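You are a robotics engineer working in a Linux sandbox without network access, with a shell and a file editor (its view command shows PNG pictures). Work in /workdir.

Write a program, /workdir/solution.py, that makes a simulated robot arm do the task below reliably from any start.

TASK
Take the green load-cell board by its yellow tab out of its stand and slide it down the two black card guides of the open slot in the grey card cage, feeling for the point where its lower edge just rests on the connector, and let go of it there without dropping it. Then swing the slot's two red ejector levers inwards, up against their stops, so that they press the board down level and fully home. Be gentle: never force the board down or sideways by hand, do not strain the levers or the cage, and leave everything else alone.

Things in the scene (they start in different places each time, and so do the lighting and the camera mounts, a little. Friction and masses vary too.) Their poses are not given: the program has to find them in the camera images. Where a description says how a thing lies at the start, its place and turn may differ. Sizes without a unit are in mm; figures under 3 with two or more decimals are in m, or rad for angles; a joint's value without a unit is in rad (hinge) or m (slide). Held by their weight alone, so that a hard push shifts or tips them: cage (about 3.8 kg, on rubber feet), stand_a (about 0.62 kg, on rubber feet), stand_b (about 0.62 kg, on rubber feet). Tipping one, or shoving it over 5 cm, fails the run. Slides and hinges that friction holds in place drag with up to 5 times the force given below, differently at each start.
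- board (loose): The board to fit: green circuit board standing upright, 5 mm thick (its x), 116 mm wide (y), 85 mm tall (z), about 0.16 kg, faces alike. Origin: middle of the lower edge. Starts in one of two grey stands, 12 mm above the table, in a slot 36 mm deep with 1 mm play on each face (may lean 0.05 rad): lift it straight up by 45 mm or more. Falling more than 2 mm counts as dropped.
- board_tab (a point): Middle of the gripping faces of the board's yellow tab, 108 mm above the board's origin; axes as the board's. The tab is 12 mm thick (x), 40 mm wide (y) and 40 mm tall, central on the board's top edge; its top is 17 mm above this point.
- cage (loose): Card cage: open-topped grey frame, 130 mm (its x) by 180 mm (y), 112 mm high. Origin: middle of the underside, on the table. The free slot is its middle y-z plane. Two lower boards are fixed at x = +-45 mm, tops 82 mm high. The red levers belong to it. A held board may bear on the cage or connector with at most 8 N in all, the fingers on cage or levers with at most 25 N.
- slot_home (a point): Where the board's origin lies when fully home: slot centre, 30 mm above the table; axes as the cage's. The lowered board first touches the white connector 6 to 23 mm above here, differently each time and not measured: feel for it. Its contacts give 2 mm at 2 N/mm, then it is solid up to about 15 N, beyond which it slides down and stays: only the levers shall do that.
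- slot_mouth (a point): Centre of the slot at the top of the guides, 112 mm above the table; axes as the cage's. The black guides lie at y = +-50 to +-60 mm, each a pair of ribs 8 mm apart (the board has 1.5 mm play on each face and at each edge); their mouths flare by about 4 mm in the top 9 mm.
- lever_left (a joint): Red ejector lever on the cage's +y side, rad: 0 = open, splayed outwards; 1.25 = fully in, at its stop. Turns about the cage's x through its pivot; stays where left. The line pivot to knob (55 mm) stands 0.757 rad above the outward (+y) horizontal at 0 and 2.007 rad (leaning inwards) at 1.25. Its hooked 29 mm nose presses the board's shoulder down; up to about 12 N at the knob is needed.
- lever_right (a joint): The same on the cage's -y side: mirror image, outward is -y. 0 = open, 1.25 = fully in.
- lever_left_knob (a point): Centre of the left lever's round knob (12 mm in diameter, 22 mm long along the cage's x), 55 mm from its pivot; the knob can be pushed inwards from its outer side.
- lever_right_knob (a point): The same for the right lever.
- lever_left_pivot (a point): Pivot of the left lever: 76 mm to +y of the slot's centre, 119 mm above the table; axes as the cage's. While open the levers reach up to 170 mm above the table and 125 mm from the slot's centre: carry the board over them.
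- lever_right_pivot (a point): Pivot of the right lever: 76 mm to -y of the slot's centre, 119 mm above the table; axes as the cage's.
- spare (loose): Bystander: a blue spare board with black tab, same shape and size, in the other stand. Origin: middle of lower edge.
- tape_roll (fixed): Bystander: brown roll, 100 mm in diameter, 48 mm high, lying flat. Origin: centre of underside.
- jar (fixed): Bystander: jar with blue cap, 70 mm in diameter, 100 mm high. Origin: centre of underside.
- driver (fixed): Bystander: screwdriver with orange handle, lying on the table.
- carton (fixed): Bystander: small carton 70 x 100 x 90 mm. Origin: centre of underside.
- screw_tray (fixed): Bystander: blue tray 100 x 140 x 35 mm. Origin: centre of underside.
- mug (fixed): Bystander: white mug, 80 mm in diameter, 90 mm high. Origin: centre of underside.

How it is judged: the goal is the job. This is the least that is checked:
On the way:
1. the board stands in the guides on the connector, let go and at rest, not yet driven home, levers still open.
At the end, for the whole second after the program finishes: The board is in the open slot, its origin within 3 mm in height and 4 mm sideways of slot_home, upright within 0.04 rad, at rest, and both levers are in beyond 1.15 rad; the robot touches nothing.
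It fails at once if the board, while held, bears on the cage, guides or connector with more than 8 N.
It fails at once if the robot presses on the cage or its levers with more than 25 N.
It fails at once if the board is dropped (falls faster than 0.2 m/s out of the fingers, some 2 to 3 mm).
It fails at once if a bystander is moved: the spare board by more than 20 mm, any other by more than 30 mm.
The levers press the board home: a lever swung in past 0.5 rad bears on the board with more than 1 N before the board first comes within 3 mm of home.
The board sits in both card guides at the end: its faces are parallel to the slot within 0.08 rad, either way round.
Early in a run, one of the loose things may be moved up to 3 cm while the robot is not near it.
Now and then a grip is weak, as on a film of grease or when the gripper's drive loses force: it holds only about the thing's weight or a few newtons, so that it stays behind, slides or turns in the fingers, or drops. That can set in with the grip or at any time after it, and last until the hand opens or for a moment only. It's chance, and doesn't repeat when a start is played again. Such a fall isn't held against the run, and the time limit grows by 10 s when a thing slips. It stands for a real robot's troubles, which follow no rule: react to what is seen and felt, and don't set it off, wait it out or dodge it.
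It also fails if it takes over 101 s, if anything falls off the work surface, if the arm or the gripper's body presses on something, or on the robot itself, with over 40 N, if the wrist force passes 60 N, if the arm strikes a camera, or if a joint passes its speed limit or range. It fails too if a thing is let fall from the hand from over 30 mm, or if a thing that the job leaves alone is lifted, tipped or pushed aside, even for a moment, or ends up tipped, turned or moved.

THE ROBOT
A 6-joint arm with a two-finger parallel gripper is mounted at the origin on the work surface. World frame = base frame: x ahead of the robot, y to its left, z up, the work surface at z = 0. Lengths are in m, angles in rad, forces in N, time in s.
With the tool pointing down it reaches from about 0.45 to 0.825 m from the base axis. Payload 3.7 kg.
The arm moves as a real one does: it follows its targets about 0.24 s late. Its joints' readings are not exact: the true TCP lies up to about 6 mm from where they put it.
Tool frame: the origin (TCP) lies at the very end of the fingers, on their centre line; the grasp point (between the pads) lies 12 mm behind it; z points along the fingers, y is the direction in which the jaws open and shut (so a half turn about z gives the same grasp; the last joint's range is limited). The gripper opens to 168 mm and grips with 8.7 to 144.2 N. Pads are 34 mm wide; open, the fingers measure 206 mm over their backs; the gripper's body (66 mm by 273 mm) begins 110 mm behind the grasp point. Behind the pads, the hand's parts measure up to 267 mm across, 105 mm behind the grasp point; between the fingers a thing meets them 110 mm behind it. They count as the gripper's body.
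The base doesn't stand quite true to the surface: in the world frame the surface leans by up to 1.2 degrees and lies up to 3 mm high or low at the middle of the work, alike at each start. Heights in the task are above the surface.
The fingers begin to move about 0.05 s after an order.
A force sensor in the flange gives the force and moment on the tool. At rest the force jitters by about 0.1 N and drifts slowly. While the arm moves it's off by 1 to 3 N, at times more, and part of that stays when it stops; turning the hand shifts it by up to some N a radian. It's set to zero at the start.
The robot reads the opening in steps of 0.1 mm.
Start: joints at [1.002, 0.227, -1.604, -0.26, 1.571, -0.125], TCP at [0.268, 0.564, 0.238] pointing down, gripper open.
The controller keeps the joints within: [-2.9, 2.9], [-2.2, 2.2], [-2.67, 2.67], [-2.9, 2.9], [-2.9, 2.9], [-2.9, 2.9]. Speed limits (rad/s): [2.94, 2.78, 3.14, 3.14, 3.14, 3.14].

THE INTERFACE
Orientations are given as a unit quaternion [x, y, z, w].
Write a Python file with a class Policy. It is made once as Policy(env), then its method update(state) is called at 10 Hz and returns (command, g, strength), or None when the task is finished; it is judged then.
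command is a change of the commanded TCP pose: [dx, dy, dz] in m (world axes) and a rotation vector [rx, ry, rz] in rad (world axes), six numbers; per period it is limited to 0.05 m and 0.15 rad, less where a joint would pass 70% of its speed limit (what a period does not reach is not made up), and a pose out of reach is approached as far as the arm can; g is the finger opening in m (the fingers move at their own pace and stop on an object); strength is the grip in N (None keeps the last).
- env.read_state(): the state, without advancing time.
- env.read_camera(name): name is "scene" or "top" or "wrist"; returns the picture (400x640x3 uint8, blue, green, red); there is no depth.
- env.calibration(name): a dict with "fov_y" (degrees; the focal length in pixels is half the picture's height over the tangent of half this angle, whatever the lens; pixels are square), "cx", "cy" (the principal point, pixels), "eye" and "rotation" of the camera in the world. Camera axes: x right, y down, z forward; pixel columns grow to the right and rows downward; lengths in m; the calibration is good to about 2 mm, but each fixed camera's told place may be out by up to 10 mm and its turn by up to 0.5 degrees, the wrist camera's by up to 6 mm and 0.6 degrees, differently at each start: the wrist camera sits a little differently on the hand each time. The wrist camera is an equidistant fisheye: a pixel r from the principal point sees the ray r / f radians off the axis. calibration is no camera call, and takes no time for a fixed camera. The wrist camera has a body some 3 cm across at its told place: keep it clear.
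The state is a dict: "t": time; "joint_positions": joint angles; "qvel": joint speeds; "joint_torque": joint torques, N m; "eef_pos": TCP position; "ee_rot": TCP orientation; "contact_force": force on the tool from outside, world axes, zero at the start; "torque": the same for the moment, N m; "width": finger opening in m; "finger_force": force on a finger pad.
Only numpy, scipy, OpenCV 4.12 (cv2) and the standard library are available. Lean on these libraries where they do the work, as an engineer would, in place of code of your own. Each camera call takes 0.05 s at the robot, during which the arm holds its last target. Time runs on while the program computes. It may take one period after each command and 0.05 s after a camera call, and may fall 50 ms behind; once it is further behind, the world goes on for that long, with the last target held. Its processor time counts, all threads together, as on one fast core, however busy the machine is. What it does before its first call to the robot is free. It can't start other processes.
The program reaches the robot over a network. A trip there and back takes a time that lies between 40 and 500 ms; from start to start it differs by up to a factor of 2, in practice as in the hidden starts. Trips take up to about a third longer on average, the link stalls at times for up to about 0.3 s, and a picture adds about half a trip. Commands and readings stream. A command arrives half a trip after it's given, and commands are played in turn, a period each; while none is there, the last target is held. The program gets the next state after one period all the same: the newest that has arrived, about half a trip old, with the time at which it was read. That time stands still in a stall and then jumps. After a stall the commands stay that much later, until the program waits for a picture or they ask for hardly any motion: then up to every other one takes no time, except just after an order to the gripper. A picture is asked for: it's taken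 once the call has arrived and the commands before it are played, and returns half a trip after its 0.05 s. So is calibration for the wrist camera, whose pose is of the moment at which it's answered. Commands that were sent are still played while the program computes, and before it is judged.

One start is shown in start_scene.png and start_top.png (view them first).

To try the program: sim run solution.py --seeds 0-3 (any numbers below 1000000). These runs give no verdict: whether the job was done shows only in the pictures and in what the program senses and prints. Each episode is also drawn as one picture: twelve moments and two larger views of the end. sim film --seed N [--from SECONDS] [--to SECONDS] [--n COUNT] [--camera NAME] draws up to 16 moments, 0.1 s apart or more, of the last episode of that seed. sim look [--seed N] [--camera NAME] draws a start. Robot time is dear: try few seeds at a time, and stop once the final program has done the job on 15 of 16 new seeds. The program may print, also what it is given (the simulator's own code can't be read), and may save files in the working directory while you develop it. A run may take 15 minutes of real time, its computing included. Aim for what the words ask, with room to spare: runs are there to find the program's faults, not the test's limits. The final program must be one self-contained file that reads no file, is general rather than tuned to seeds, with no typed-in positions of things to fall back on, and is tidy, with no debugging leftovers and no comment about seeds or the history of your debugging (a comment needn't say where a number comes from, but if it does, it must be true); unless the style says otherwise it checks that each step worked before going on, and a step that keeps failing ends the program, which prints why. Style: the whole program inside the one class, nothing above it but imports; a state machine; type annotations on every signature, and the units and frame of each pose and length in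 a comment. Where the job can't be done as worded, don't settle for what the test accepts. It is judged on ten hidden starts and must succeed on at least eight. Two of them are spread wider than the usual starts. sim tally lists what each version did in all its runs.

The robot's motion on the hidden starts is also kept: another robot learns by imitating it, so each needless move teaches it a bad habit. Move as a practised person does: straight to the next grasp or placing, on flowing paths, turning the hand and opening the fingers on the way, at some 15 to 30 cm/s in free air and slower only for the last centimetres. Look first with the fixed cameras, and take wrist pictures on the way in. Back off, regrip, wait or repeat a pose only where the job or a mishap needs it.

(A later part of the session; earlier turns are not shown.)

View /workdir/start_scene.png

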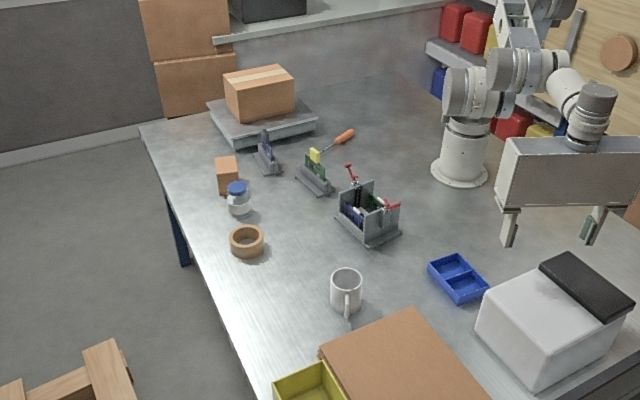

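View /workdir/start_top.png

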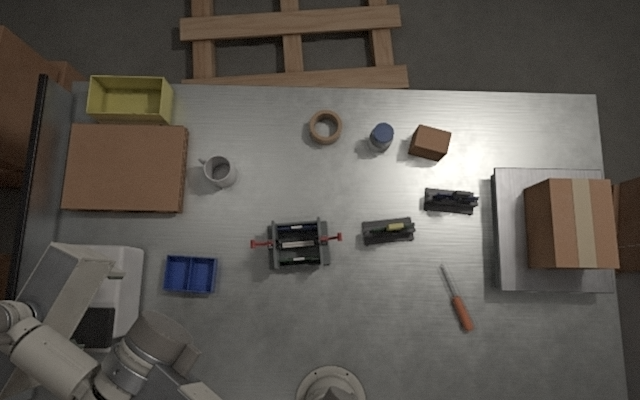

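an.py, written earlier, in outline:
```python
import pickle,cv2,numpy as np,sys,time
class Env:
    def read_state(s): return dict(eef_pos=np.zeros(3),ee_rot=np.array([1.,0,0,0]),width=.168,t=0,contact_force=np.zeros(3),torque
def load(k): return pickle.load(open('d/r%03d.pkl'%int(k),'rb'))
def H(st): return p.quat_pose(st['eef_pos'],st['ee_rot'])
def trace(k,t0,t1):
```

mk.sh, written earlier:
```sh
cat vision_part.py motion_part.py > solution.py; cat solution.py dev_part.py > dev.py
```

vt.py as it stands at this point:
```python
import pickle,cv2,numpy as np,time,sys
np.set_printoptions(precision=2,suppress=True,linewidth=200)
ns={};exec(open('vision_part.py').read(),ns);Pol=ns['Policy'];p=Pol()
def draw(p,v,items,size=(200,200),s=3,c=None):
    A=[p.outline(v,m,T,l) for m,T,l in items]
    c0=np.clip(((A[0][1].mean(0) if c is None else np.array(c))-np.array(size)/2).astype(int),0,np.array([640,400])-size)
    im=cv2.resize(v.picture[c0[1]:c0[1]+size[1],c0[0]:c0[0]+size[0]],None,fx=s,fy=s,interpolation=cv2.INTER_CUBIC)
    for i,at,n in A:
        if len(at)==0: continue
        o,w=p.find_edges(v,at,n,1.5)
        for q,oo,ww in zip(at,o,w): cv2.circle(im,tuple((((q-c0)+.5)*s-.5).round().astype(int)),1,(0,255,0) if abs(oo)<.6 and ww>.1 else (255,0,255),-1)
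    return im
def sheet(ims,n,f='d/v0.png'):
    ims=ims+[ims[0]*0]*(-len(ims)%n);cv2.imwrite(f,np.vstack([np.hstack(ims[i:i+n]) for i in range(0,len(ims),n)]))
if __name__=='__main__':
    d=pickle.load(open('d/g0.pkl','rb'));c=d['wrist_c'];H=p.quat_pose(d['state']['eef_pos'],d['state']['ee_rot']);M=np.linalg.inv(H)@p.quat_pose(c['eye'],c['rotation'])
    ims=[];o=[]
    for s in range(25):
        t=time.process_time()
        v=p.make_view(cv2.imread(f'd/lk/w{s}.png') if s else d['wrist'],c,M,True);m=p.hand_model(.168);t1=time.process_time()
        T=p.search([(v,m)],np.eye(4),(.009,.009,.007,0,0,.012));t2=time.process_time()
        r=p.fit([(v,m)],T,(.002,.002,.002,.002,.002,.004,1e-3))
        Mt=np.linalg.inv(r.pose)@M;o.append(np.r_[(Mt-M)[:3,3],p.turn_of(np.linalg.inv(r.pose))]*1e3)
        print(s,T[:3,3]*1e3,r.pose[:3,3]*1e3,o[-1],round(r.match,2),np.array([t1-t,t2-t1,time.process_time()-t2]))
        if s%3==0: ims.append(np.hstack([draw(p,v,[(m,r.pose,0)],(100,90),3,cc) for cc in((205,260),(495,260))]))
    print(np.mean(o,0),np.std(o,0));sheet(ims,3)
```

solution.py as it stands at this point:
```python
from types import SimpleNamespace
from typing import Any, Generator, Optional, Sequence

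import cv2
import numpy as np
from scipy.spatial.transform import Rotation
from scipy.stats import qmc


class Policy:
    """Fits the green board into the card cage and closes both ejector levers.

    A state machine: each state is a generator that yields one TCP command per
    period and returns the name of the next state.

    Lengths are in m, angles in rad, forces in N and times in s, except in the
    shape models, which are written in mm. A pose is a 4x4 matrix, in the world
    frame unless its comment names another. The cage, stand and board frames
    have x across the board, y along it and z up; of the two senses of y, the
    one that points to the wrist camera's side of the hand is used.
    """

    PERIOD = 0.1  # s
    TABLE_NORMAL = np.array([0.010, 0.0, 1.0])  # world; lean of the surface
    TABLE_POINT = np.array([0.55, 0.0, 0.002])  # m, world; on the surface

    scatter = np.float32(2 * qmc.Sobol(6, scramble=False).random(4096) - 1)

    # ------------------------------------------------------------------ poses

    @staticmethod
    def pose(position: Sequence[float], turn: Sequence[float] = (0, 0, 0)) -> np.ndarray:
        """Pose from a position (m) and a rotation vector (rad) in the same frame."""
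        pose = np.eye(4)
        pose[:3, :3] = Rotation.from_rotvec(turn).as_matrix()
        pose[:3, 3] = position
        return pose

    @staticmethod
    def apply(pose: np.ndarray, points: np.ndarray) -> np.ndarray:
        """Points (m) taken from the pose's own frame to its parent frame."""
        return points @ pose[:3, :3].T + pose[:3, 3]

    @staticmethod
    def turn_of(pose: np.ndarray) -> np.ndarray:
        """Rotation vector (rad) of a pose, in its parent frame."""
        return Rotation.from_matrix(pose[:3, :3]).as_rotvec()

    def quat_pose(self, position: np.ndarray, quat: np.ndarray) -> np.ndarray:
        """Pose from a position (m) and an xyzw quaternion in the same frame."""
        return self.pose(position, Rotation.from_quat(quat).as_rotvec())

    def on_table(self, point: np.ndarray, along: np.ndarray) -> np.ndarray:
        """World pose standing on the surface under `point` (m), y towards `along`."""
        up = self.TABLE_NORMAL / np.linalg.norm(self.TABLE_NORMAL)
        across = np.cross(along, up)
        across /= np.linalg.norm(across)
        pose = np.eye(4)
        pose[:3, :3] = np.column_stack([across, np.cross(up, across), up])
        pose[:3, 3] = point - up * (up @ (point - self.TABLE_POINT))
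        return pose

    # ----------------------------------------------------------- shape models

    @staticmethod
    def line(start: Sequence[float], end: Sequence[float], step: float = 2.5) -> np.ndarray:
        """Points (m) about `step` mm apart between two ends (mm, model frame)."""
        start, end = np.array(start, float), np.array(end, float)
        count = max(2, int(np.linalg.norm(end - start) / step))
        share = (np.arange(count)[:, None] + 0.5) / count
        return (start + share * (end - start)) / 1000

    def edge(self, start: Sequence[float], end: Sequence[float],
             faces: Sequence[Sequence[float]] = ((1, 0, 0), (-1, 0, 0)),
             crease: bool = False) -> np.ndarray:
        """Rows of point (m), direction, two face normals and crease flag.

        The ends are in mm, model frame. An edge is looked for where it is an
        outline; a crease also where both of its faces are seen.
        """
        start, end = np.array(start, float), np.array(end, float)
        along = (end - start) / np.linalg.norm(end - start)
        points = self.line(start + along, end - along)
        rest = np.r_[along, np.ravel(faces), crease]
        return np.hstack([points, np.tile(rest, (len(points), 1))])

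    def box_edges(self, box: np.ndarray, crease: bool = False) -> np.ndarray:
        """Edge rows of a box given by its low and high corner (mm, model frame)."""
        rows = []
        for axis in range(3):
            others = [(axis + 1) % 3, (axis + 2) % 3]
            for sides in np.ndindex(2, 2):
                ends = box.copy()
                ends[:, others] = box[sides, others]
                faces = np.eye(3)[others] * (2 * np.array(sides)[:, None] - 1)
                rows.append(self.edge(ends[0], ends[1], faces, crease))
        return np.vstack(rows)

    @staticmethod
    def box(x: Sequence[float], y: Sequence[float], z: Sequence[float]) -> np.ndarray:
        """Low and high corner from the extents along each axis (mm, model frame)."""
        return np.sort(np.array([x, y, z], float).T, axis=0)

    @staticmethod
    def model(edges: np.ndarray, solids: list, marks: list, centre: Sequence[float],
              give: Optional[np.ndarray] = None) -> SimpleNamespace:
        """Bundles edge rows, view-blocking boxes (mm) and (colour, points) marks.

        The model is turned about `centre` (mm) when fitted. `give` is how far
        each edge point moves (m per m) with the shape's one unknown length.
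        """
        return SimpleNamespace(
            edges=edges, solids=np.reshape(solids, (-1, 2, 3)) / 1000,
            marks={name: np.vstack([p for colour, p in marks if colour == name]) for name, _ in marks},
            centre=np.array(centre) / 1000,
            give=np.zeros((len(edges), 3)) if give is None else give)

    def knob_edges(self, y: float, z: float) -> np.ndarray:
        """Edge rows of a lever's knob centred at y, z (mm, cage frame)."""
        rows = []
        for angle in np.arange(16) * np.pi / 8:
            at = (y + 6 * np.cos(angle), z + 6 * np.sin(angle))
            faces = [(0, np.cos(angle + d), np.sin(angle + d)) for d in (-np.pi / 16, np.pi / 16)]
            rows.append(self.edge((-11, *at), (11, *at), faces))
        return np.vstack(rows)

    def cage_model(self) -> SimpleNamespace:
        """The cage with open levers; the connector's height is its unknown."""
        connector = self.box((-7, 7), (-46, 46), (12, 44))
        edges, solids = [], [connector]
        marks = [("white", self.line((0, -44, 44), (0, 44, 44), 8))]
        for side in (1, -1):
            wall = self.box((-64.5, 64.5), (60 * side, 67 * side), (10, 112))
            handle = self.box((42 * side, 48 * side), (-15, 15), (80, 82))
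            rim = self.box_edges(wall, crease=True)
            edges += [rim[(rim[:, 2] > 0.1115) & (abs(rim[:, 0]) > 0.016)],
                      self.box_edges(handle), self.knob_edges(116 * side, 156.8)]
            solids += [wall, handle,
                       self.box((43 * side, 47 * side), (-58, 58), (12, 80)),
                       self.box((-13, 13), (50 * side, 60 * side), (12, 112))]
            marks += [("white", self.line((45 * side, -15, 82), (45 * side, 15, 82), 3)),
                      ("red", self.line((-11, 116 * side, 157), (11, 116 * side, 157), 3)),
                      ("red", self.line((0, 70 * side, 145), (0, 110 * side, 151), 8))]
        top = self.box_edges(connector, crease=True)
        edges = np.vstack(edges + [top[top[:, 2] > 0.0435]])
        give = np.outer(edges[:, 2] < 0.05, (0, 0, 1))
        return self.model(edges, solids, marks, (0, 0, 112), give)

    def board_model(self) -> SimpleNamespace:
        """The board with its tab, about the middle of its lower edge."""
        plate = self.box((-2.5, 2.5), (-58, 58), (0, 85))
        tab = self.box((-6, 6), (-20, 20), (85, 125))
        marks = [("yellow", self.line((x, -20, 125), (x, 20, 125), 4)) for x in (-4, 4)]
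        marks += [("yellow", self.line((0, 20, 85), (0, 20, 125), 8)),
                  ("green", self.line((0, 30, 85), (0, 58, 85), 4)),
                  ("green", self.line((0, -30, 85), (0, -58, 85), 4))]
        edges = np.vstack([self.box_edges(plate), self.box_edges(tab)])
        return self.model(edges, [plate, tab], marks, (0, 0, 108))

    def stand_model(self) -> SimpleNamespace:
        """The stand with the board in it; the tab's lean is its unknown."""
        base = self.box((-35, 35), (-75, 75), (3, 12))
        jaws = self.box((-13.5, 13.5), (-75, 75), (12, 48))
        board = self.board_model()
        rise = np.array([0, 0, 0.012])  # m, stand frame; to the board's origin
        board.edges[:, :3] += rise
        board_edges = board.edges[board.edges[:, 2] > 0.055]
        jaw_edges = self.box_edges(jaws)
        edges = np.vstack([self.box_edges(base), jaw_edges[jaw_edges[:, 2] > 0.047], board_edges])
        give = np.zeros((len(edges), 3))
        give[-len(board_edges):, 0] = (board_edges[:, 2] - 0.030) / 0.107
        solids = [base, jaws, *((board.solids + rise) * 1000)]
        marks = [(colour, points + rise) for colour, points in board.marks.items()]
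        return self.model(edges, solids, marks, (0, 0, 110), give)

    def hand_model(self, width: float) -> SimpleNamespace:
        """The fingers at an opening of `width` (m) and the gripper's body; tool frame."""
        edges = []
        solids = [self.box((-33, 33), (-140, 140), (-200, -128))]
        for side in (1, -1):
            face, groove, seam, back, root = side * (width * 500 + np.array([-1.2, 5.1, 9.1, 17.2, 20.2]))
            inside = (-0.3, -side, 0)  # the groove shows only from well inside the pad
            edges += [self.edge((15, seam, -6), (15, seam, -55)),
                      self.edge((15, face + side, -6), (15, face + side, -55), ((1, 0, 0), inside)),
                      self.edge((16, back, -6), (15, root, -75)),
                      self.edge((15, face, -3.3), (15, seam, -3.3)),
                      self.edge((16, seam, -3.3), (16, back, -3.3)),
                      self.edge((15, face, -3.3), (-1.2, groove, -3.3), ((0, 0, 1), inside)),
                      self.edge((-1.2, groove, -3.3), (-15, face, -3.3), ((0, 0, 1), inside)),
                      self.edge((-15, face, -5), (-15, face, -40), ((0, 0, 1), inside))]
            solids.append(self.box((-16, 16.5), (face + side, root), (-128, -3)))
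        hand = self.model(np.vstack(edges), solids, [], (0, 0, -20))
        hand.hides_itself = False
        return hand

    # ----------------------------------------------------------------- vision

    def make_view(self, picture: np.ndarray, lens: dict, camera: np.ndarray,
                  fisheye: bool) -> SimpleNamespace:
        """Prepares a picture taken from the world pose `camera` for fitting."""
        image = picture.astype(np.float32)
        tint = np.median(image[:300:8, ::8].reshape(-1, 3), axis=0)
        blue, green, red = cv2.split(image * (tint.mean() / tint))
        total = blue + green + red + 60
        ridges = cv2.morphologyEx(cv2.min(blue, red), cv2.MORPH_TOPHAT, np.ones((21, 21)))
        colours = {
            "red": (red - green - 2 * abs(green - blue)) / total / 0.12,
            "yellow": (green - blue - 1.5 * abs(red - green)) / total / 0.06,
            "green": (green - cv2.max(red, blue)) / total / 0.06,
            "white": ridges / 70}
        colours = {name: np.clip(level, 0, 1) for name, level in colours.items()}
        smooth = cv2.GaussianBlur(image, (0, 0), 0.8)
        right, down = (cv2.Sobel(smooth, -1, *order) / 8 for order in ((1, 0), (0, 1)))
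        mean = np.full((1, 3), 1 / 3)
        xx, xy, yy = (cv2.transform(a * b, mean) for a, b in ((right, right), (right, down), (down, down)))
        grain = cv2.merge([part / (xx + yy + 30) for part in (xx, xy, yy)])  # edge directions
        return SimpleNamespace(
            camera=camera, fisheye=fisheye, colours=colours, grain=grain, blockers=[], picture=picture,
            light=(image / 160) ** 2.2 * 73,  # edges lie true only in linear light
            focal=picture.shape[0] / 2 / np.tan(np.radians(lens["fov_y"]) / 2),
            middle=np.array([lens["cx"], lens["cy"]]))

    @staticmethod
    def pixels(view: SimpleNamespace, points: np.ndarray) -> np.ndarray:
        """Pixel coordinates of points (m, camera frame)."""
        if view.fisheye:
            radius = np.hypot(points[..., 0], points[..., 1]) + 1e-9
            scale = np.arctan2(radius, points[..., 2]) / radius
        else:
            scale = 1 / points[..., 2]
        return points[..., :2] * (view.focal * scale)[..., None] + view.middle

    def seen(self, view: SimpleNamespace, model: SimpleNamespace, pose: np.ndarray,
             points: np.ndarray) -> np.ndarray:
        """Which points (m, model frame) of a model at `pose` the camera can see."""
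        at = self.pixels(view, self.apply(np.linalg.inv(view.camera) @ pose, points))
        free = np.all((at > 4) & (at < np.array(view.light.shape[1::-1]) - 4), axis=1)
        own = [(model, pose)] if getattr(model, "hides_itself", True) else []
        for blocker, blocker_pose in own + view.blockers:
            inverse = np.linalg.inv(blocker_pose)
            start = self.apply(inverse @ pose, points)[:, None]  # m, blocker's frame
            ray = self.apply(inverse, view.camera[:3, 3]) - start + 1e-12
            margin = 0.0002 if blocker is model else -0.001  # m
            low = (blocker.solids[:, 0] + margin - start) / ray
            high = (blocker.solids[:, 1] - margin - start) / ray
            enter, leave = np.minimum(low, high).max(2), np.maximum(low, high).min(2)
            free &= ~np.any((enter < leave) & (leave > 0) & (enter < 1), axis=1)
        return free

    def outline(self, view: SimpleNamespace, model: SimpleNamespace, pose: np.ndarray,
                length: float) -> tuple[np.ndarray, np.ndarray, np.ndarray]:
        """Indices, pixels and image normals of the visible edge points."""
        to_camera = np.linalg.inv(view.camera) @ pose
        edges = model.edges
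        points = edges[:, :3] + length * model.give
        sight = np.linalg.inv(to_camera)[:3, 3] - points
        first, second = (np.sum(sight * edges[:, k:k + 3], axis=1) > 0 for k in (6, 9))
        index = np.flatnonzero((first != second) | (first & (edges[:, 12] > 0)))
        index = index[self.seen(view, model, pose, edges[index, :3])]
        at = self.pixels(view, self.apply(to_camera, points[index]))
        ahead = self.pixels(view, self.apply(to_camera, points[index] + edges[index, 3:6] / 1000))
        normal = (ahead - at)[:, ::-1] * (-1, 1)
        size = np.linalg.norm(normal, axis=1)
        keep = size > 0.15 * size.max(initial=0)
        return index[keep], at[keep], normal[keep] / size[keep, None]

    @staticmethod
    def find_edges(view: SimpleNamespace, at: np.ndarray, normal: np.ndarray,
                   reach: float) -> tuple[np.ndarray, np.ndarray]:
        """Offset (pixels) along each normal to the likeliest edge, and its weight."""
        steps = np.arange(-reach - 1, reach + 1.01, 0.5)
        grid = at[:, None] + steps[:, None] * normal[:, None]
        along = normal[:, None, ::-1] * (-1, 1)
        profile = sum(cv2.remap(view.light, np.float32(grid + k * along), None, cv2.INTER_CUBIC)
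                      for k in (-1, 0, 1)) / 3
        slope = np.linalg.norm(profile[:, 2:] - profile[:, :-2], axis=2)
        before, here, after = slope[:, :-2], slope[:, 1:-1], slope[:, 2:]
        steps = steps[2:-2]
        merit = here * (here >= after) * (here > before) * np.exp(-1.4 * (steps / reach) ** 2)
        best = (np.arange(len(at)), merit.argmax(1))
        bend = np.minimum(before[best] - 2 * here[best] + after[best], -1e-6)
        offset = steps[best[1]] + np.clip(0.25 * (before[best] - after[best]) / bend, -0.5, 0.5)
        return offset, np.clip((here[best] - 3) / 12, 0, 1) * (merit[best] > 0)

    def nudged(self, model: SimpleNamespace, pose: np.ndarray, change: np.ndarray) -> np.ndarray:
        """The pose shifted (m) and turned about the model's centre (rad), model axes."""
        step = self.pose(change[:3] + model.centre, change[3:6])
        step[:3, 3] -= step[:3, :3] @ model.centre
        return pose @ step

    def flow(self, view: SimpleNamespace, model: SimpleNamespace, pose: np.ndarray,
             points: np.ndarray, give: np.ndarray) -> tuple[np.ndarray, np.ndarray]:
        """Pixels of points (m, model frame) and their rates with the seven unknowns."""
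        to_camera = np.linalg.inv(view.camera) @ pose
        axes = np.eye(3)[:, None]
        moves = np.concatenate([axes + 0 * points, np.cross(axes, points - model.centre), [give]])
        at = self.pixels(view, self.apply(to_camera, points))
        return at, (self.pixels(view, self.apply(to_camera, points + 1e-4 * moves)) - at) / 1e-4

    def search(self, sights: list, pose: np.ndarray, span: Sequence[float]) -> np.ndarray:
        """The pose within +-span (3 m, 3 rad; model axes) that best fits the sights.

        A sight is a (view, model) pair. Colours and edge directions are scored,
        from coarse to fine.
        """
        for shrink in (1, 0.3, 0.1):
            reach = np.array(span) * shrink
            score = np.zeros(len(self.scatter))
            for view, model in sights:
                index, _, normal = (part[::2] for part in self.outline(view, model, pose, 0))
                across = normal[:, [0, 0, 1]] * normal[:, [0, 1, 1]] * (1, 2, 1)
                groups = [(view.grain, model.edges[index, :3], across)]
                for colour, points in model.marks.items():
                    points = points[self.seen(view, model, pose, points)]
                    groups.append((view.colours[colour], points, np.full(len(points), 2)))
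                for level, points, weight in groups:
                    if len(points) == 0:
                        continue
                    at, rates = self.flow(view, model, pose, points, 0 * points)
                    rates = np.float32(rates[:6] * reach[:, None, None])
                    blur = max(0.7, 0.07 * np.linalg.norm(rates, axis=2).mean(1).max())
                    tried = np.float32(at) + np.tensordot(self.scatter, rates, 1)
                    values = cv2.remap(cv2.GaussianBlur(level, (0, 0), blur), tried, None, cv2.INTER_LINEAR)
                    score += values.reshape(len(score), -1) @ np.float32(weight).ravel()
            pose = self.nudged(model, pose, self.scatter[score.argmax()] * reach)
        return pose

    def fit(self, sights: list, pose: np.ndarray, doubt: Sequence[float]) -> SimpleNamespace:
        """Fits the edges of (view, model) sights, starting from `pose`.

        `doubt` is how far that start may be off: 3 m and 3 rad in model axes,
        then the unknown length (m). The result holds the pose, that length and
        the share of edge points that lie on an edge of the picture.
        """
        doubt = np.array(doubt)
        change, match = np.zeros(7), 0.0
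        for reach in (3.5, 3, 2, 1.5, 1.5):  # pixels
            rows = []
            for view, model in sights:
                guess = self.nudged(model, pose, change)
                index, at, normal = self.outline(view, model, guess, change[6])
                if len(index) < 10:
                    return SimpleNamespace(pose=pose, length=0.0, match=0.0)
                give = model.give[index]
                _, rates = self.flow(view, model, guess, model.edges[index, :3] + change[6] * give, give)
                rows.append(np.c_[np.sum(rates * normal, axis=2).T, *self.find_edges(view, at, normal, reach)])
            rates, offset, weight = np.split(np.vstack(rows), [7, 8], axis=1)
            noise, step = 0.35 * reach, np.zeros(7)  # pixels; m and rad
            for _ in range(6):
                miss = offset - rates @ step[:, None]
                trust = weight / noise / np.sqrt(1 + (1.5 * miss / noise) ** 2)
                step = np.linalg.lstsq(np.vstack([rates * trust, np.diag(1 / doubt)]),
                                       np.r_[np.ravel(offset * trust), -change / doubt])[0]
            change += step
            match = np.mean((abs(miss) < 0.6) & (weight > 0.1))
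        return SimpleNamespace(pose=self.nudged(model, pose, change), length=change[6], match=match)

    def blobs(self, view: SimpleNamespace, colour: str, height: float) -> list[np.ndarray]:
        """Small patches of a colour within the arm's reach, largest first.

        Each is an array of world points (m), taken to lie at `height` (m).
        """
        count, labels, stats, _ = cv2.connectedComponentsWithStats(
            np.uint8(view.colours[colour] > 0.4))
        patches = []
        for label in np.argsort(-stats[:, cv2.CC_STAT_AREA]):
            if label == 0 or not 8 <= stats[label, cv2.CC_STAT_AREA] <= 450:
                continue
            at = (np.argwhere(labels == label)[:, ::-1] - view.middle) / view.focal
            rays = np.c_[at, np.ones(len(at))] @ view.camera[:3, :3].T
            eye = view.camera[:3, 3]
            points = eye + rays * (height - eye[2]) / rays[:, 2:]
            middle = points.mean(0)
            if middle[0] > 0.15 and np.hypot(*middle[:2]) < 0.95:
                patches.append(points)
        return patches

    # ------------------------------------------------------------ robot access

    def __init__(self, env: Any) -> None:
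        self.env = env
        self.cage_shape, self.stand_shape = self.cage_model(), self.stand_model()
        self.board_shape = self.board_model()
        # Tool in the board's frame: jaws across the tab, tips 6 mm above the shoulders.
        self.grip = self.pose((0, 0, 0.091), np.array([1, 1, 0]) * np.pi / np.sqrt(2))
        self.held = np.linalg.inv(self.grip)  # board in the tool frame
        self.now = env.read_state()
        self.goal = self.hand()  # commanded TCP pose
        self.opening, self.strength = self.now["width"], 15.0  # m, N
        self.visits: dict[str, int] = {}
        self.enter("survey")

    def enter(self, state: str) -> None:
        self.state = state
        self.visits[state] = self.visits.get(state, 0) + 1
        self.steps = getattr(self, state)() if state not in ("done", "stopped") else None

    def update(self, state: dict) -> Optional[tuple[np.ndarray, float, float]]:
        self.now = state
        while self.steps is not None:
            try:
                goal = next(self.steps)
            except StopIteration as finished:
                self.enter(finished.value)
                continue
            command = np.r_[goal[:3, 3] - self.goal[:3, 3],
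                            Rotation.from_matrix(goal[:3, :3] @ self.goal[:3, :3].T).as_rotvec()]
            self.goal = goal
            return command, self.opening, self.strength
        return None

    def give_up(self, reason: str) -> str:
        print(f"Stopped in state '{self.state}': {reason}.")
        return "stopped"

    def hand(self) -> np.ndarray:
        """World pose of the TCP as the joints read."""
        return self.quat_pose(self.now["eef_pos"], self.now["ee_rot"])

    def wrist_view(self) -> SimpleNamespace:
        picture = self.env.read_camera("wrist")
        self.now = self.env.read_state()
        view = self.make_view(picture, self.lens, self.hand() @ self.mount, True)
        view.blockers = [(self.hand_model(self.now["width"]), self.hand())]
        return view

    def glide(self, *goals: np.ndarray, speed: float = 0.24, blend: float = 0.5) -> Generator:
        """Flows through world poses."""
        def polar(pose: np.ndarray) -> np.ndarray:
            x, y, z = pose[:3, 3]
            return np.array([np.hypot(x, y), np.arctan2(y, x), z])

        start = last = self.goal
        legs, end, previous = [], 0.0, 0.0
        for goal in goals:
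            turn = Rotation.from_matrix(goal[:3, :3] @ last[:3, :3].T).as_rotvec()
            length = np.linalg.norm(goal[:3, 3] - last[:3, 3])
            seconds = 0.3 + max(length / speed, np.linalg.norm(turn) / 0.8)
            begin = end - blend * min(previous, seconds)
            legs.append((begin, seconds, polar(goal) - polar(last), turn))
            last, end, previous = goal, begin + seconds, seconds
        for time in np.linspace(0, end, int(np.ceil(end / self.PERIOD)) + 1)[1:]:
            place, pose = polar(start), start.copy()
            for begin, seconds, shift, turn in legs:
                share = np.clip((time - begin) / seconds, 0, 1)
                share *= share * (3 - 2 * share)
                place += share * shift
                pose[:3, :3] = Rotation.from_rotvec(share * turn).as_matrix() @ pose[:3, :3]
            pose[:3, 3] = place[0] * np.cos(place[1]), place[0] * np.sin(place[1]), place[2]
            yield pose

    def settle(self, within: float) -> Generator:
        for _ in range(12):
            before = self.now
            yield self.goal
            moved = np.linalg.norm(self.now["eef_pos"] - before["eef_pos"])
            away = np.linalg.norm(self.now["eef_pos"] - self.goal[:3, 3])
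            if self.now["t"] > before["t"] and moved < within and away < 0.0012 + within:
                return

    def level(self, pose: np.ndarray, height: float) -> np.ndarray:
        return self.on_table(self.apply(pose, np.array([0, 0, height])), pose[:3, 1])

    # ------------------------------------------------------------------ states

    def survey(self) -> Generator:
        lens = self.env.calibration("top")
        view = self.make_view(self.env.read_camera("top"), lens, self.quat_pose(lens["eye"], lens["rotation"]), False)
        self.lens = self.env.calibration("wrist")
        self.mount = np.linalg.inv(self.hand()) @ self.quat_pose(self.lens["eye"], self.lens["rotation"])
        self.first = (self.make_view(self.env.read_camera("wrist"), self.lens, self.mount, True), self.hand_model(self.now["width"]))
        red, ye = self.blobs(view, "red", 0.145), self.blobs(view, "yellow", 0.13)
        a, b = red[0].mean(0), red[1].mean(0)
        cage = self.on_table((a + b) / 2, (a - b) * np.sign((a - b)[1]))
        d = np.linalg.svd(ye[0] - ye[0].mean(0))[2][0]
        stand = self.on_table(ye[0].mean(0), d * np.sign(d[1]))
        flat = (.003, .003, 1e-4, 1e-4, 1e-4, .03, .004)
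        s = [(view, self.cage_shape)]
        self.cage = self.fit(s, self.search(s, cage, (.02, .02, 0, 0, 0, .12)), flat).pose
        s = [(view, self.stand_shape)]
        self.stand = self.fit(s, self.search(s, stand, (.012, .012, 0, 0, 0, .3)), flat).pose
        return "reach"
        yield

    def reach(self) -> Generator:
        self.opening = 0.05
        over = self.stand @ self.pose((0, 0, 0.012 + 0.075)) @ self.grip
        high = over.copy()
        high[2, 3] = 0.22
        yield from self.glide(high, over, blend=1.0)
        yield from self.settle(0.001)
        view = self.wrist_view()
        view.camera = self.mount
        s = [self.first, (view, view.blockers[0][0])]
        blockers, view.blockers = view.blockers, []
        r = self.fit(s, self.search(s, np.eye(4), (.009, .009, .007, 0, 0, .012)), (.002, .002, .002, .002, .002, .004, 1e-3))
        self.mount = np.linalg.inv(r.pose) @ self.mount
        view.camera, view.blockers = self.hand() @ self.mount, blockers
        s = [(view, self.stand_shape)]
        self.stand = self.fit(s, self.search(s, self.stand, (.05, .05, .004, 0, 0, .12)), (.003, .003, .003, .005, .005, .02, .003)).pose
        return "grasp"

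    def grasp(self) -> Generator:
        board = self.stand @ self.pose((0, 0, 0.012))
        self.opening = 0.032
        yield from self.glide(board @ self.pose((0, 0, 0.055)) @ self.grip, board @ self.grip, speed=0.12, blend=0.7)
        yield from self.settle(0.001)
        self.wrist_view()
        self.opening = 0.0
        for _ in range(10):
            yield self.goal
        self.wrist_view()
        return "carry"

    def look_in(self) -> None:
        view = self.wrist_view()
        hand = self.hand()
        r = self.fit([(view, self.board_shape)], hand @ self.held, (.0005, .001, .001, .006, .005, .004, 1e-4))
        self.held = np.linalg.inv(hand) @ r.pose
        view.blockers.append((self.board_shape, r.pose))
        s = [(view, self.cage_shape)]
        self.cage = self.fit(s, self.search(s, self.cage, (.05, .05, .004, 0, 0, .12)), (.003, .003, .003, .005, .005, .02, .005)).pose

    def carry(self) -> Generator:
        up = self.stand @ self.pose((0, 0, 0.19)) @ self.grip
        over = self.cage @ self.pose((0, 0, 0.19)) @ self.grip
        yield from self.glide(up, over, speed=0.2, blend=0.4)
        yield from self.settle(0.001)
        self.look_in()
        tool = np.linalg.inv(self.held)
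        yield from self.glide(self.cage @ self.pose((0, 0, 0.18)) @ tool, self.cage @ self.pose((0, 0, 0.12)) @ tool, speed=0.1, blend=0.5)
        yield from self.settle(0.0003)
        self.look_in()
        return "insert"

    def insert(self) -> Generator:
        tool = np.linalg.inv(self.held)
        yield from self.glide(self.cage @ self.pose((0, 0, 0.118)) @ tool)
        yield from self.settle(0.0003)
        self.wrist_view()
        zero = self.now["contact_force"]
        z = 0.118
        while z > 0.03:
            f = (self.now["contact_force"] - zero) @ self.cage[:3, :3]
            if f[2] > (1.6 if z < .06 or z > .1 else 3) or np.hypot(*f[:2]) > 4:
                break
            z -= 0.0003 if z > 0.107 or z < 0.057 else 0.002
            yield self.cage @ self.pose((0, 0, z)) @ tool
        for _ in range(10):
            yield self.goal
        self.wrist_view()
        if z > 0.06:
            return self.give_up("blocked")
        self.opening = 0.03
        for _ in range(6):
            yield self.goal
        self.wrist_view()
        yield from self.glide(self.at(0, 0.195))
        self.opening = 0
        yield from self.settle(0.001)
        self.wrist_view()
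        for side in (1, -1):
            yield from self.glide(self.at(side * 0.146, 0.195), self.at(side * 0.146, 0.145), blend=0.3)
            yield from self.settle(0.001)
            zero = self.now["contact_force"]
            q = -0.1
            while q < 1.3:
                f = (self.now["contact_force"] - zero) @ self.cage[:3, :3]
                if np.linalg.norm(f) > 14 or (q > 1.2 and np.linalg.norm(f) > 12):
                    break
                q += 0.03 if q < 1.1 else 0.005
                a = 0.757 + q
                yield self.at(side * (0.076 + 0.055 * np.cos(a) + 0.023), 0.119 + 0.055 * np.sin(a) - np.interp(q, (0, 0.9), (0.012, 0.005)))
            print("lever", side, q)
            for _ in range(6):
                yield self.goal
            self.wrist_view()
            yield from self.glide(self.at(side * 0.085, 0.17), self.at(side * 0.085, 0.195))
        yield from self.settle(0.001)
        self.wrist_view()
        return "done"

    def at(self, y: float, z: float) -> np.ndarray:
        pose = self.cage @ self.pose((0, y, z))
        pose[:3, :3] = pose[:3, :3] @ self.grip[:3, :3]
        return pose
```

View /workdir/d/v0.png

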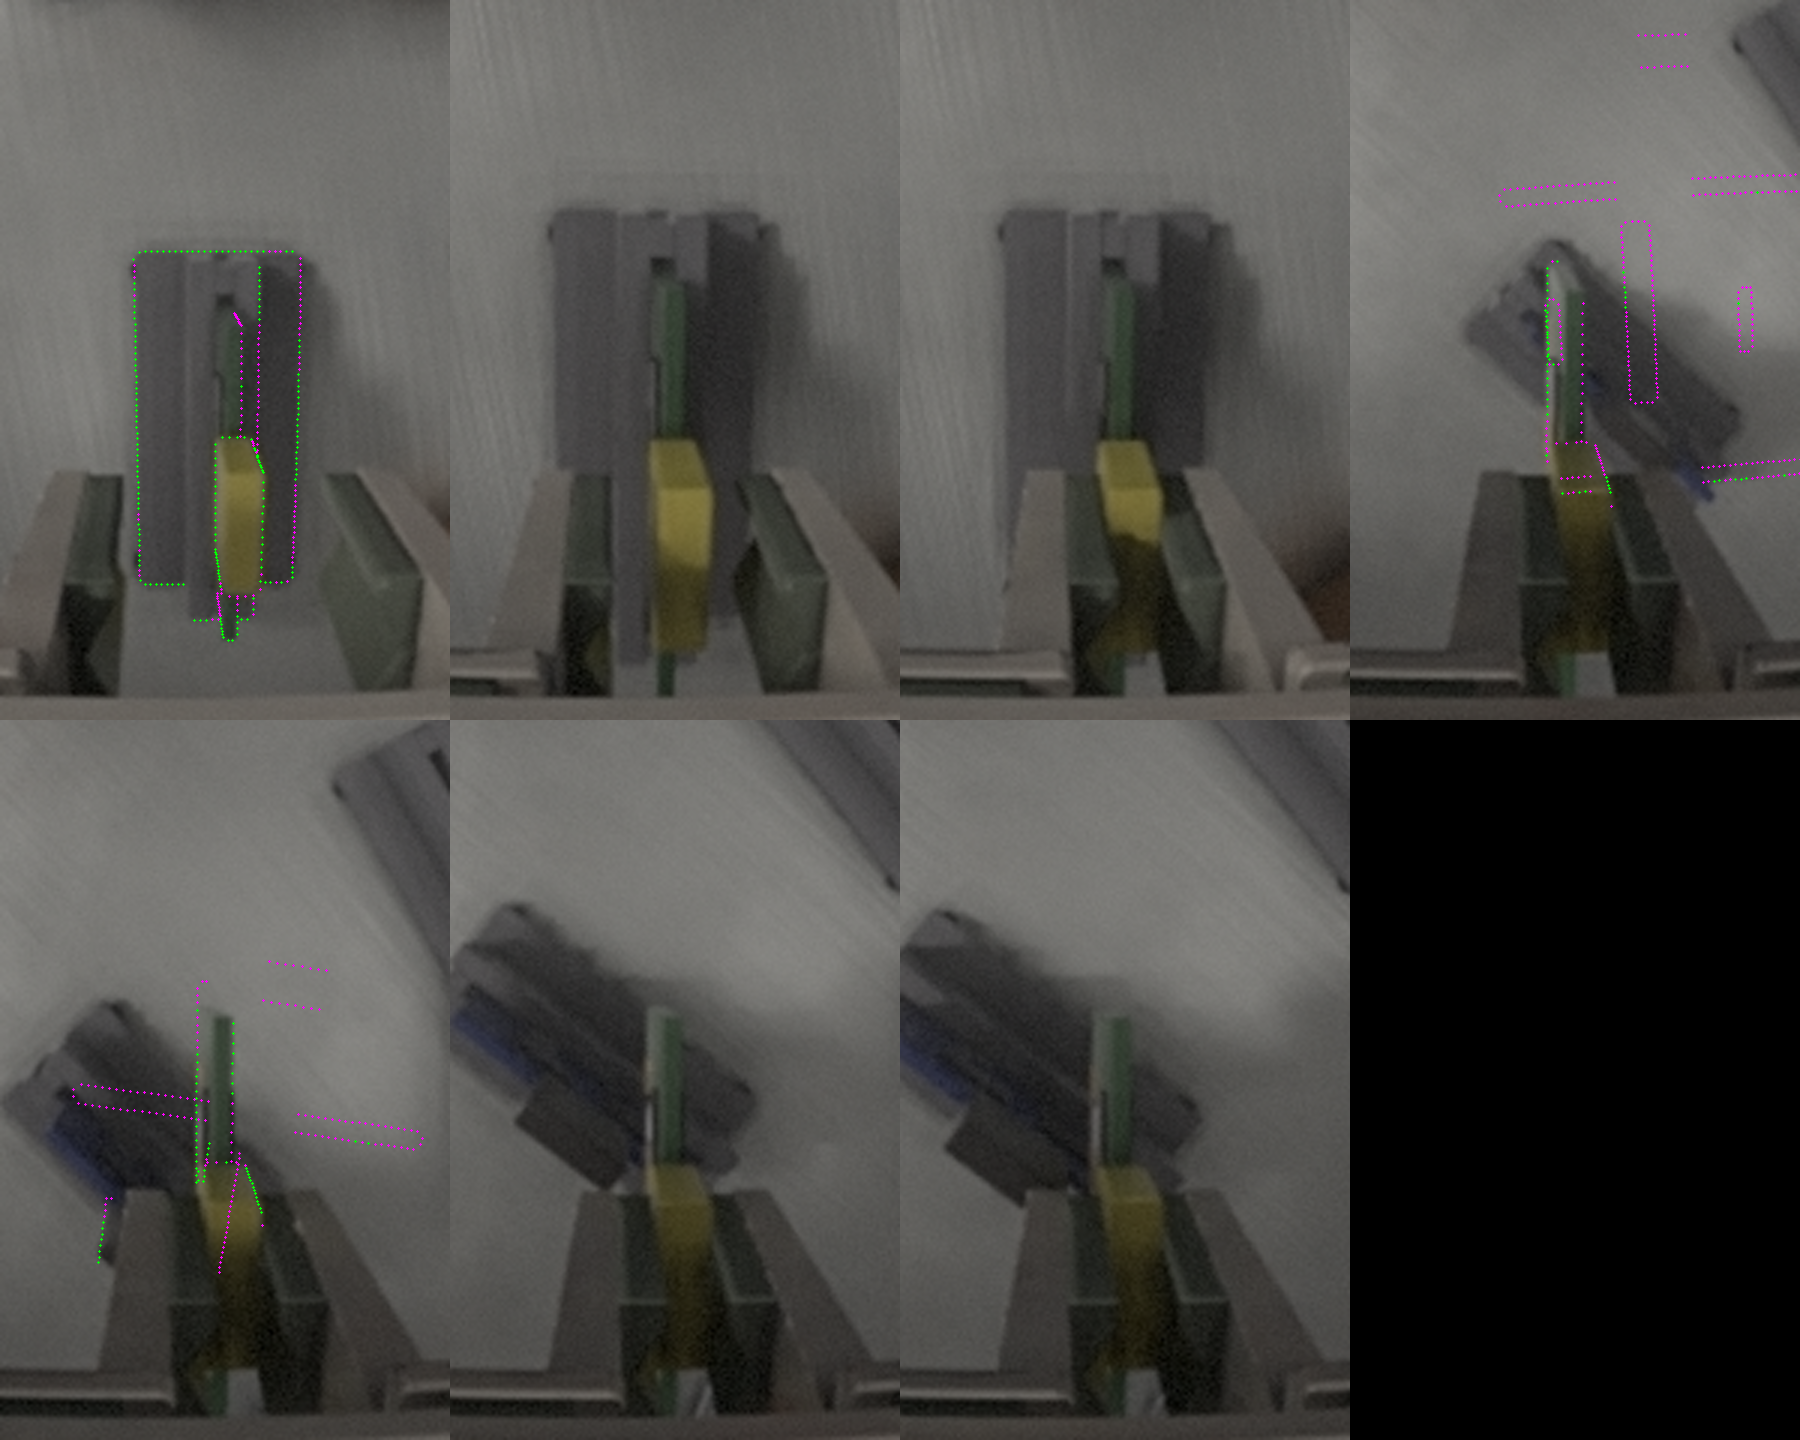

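```bash
cd /workdir; for s in $(seq 2 41); do f=$(sim look --seed $s --camera top | awk '{print $2}'); mv $f d/lk/t$s.png; done
python3 - <<'E'
s=open('vision_part.py').read()
s=s.replace('''        image = picture.astype(np.float32)
        tint = np.median(image[:300:8, ::8].reshape(-1, 3), axis=0)
        blue, green, red = cv2.split(image * (tint.mean() / tint))
''','''        table = np.median(picture[100:280:4, 160:500:4].reshape(-1, 3), axis=0)
        image = np.float32(picture * (150 / np.maximum(table, 20)))  # evens out the lighting
        blue, green, red = cv2.split(image)
''')
s+='''
    def find_from_above(self, view: SimpleNamespace, model: SimpleNamespace,
                        guesses: list[np.ndarray]) -> Optional[np.ndarray]:
        """The world pose near one of the guessed world poses that fits the view, if any."""
        sights = [(view, model)]
        for guess in guesses[:4]:
            near = self.search(sights, guess, (0.02, 0.02, 0, 0, 0, 0.25))
            found = self.fit(sights, near, (0.003, 0.003, 1e-4, 1e-4, 1e-4, 0.03, 0.004))
            if found.match > 0.4:
                return found.pose
        return None

    def find_cage(self, view: SimpleNamespace) -> Optional[np.ndarray]:
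        """World pose of the cage, which lies between two red levers."""
        levers = [patch.mean(0) for patch in self.blobs(view, "red", 0.148)[:8]]
        pairs = [(a, b) for a, b in combinations(levers, 2) if 0.16 < np.linalg.norm(a - b) < 0.25]
        guesses = [self.on_table((a + b) / 2, a - b) for a, b in pairs]
        return self.find_from_above(view, self.cage_shape, guesses)

    def find_stand(self, view: SimpleNamespace) -> Optional[np.ndarray]:
        """World pose of the stand that holds the board with the yellow tab."""
        guesses = []
        for patch in self.blobs(view, "yellow", 0.13):
            _, spread, axes = np.linalg.svd(patch - patch.mean(0), full_matrices=False)
            if 0.025 < spread[0] * np.sqrt(12 / len(patch)) < 0.06:  # m; the patch's length
                guesses.append(self.on_table(patch.mean(0), axes[0]))
        return self.find_from_above(view, self.stand_shape, guesses)
'''
s=s.replace("from types import","from itertools import combinations\nfrom types import")
open('vision_part.py','w').write(s)
E
sh mk.sh; cat > tt.py <<'E'
from an import *
c=pickle.load(open('d/g0.pkl','rb'))['top_c'];c1=pickle.load(open('d/g1.pkl','rb'))['top_c']
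ims=[];fit=p.fit
def f(*a):
    r=fit(*a);print('%.2f'%r.match,end=' ');return r
p.fit=f
for s in range(1,42):
    im=cv2.imread(f'd/lk/t{s}.png') if s>1 else load(0)[0][0]['im']
    v=p.make_view(im,c,p.quat_pose((c['eye']+c1['eye'])/2,c['rotation']),False);print(s,end=' ')
    a,b=p.find_cage(v),p.find_stand(v)
    print([(T[:2,3],round(np.arctan(T[1,0]/T[0,0]),2)) if T is not None else None for T in (a,b)],[len(q) for q in p.blobs(v,'red',.148)],[len(q) for q in p.blobs(v,'yellow',.13)])
    ims.append(draw(p,v,[(m,T,0) for m,T in((p.cage_shape,a),(p.stand_shape,b)) if T is not None],(340,190),1,(350,230)))
sheet(ims,6)
E
python3 tt.py | sed 's/np.float64//g;s/array//g'
```

View /workdir/d/v0.png

```text
1 0.89 0.60 [(([0.61, 0.16]), (0.26)), (([ 0.62, -0.15]), (-0.2))] [148, 137] [228]
2 0.92 0.53 [(([0.52, 0.22]), (-0.24)), (([ 0.49, -0.33]), (-0.26))] [146, 72, 8, 8] [208, 32]
3 0.80 0.71 [(([0.57, 0.1 ]), (0.05)), (([ 0.59, -0.23]), (-0.46))] [137, 84] [159, 24, 9]
4 0.70 0.76 [(([0.52, 0.14]), (-0.22)), (([ 0.59, -0.1 ]), (-0.19))] [126, 118] [182]
5 0.71 0.73 [(([0.54, 0.31]), (-0.13)), (([ 0.51, -0.22]), (0.17))] [160, 133, 12] [132, 13, 10]
6 0.93 0.60 [(([0.61, 0.07]), (-0.08)), (([ 0.55, -0.26]), (-0.36))] [130, 121] [197]
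7 0.89 0.62 [(([0.57, 0.08]), (-0.18)), (([ 0.59, -0.13]), (0.18))] [139, 102] [183, 11]
8 0.70 0.73 [(([0.53, 0.22]), (0.17)), (([ 0.44, -0.26]), (-0.22))] [150, 123] [197]
9 0.86 0.67 [(([0.62, 0.18]), (0.15)), (([ 0.45, -0.23]), (-0.14))] [133, 113] [185, 48, 43, 40, 32, 28, 24, 23, 17, 14, 14, 12, 9, 8]
10 0.70 0.58 [(([0.62, 0.14]), (-0.18)), (([ 0.62, -0.28]), (-0.11))] [138, 122] [227]
11 0.75 0.66 [(([0.64, 0.05]), (-0.27)), (([ 0.43, -0.2 ]), (-0.02))] [120, 94] [180, 26, 11]
12 0.88 0.72 [(([0.48, 0.14]), (-0.2)), (([ 0.62, -0.17]), (0.16))] [123, 118, 18] [196]
13 0.80 0.68 [(([0.55, 0.14]), (-0.12)), (([ 0.72, -0.06]), (0.28))] [148, 69] [132, 17]
14 0.91 0.61 [(([0.44, 0.07]), (0.22)), (([ 0.55, -0.13]), (0.27))] [156, 132] [124]
15 0.70 0.82 [(([0.49, 0.28]), (-0.25)), (([ 0.5 , -0.25]), (0.36))] [104, 101] [118]
16 0.81 0.59 [(([0.53, 0.21]), (-0.08)), (([ 0.45, -0.08]), (0.56))] [151, 113] [187, 10]
17 0.86 0.67 [(([0.56, 0.22]), (-0.11)), (([ 0.45, -0.19]), (0.26))] [160, 136] [140]
18 0.80 0.77 [(([0.5 , 0.13]), (-0.22)), (([ 0.54, -0.23]), (-0.06))] [110, 99] [194, 23, 19]
19 0.78 [(([0.54, 0.22]), (-0.26)), None] [101, 90] [11, 11]
20 0.59 0.62 [(([0.47, 0.06]), (-0.0)), (([ 0.54, -0.27]), (0.23))] [131, 102] [128]
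21 0.53 [None, (([ 0.49, -0.25]), (-0.26))] [81] [200, 195, 114, 97, 9, 8]
22 0.90 0.59 [(([0.59, 0.24]), (0.1)), (([ 0.45, -0.23]), (0.18))] [128, 87] [127, 19, 18]
23 0.85 0.66 [(([0.5 , 0.14]), (-0.24)), (([ 0.56, -0.32]), (-0.34))] [113, 99] [204, 20, 12, 8, 8]
24 0.83 0.67 [(([0.42, 0.22]), (0.01)), (([ 0.54, -0.2 ]), (-0.62))] [152, 84, 13] [192, 9, 9]
25 0.68 [(([0.46, 0.16]), (-0.05)), None] [94, 88] []
26 0.91 0.84 [(([0.58, 0.12]), (0.12)), (([ 0.49, -0.28]), (-0.05))] [143, 133] [192, 9]
27 0.74 0.75 [(([0.47, 0.17]), (-0.11)), (([ 0.62, -0.25]), (-0.57))] [130, 111] [200, 10, 8]
28 0.56 0.28 [(([0.58, 0.21]), (-0.26)), None] [131, 119] [24, 11, 9]
29 0.85 0.65 [(([0.48, 0.15]), (-0.11)), (([ 0.48, -0.31]), (-0.56))] [158, 91] [220, 25, 14]
30 0.82 0.66 [(([0.51, 0.06]), (0.08)), (([ 0.56, -0.22]), (-0.22))] [128, 104] [203]
31 0.89 0.59 [(([ 0.57, -0.  ]), (-0.12)), (([ 0.48, -0.26]), (-0.56))] [147, 124] [210, 34, 11]
32 0.92 0.54 [(([0.51, 0.26]), (-0.1)), (([ 0.55, -0.23]), (0.47))] [124, 71] [212, 59, 57, 31, 21, 18, 17, 12, 11, 9, 8, 8]
33 0.89 0.54 [(([0.46, 0.23]), (-0.16)), (([ 0.49, -0.31]), (-0.39))] [123, 115] [225, 93, 70, 25, 8, 8, 8, 8]
34 0.64 [(([0.51, 0.1 ]), (0.11)), None] [95, 81] [8, 8]
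35 0.88 0.74 [(([0.43, 0.16]), (0.29)), (([ 0.5 , -0.32]), (0.08))] [104, 102] [192]
36 0.93 0.68 [(([0.49, 0.18]), (-0.06)), (([ 0.56, -0.15]), (0.11))] [103, 96] [173, 12]
37 0.93 0.67 [(([0.49, 0.1 ]), (0.16)), (([ 0.65, -0.17]), (-0.44))] [159, 118] [218, 19]
38 0.72 0.66 [(([0.52, 0.05]), (0.07)), (([ 0.47, -0.26]), (-0.4))] [106, 68] [172]
39 0.86 0.74 [(([0.52, 0.13]), (-0.13)), (([ 0.48, -0.18]), (0.17))] [111, 104] [167, 116, 109, 56, 37, 18, 14, 13, 11, 10]
40 0.94 0.63 [(([0.55, 0.15]), (-0.24)), (([ 0.48, -0.26]), (-0.55))] [147, 111] [226]
41 0.64 0.66 [(([0.62, 0.1 ]), (0.23)), (([ 0.43, -0.22]), (0.28))] [64, 39] [160, 23, 11]
```

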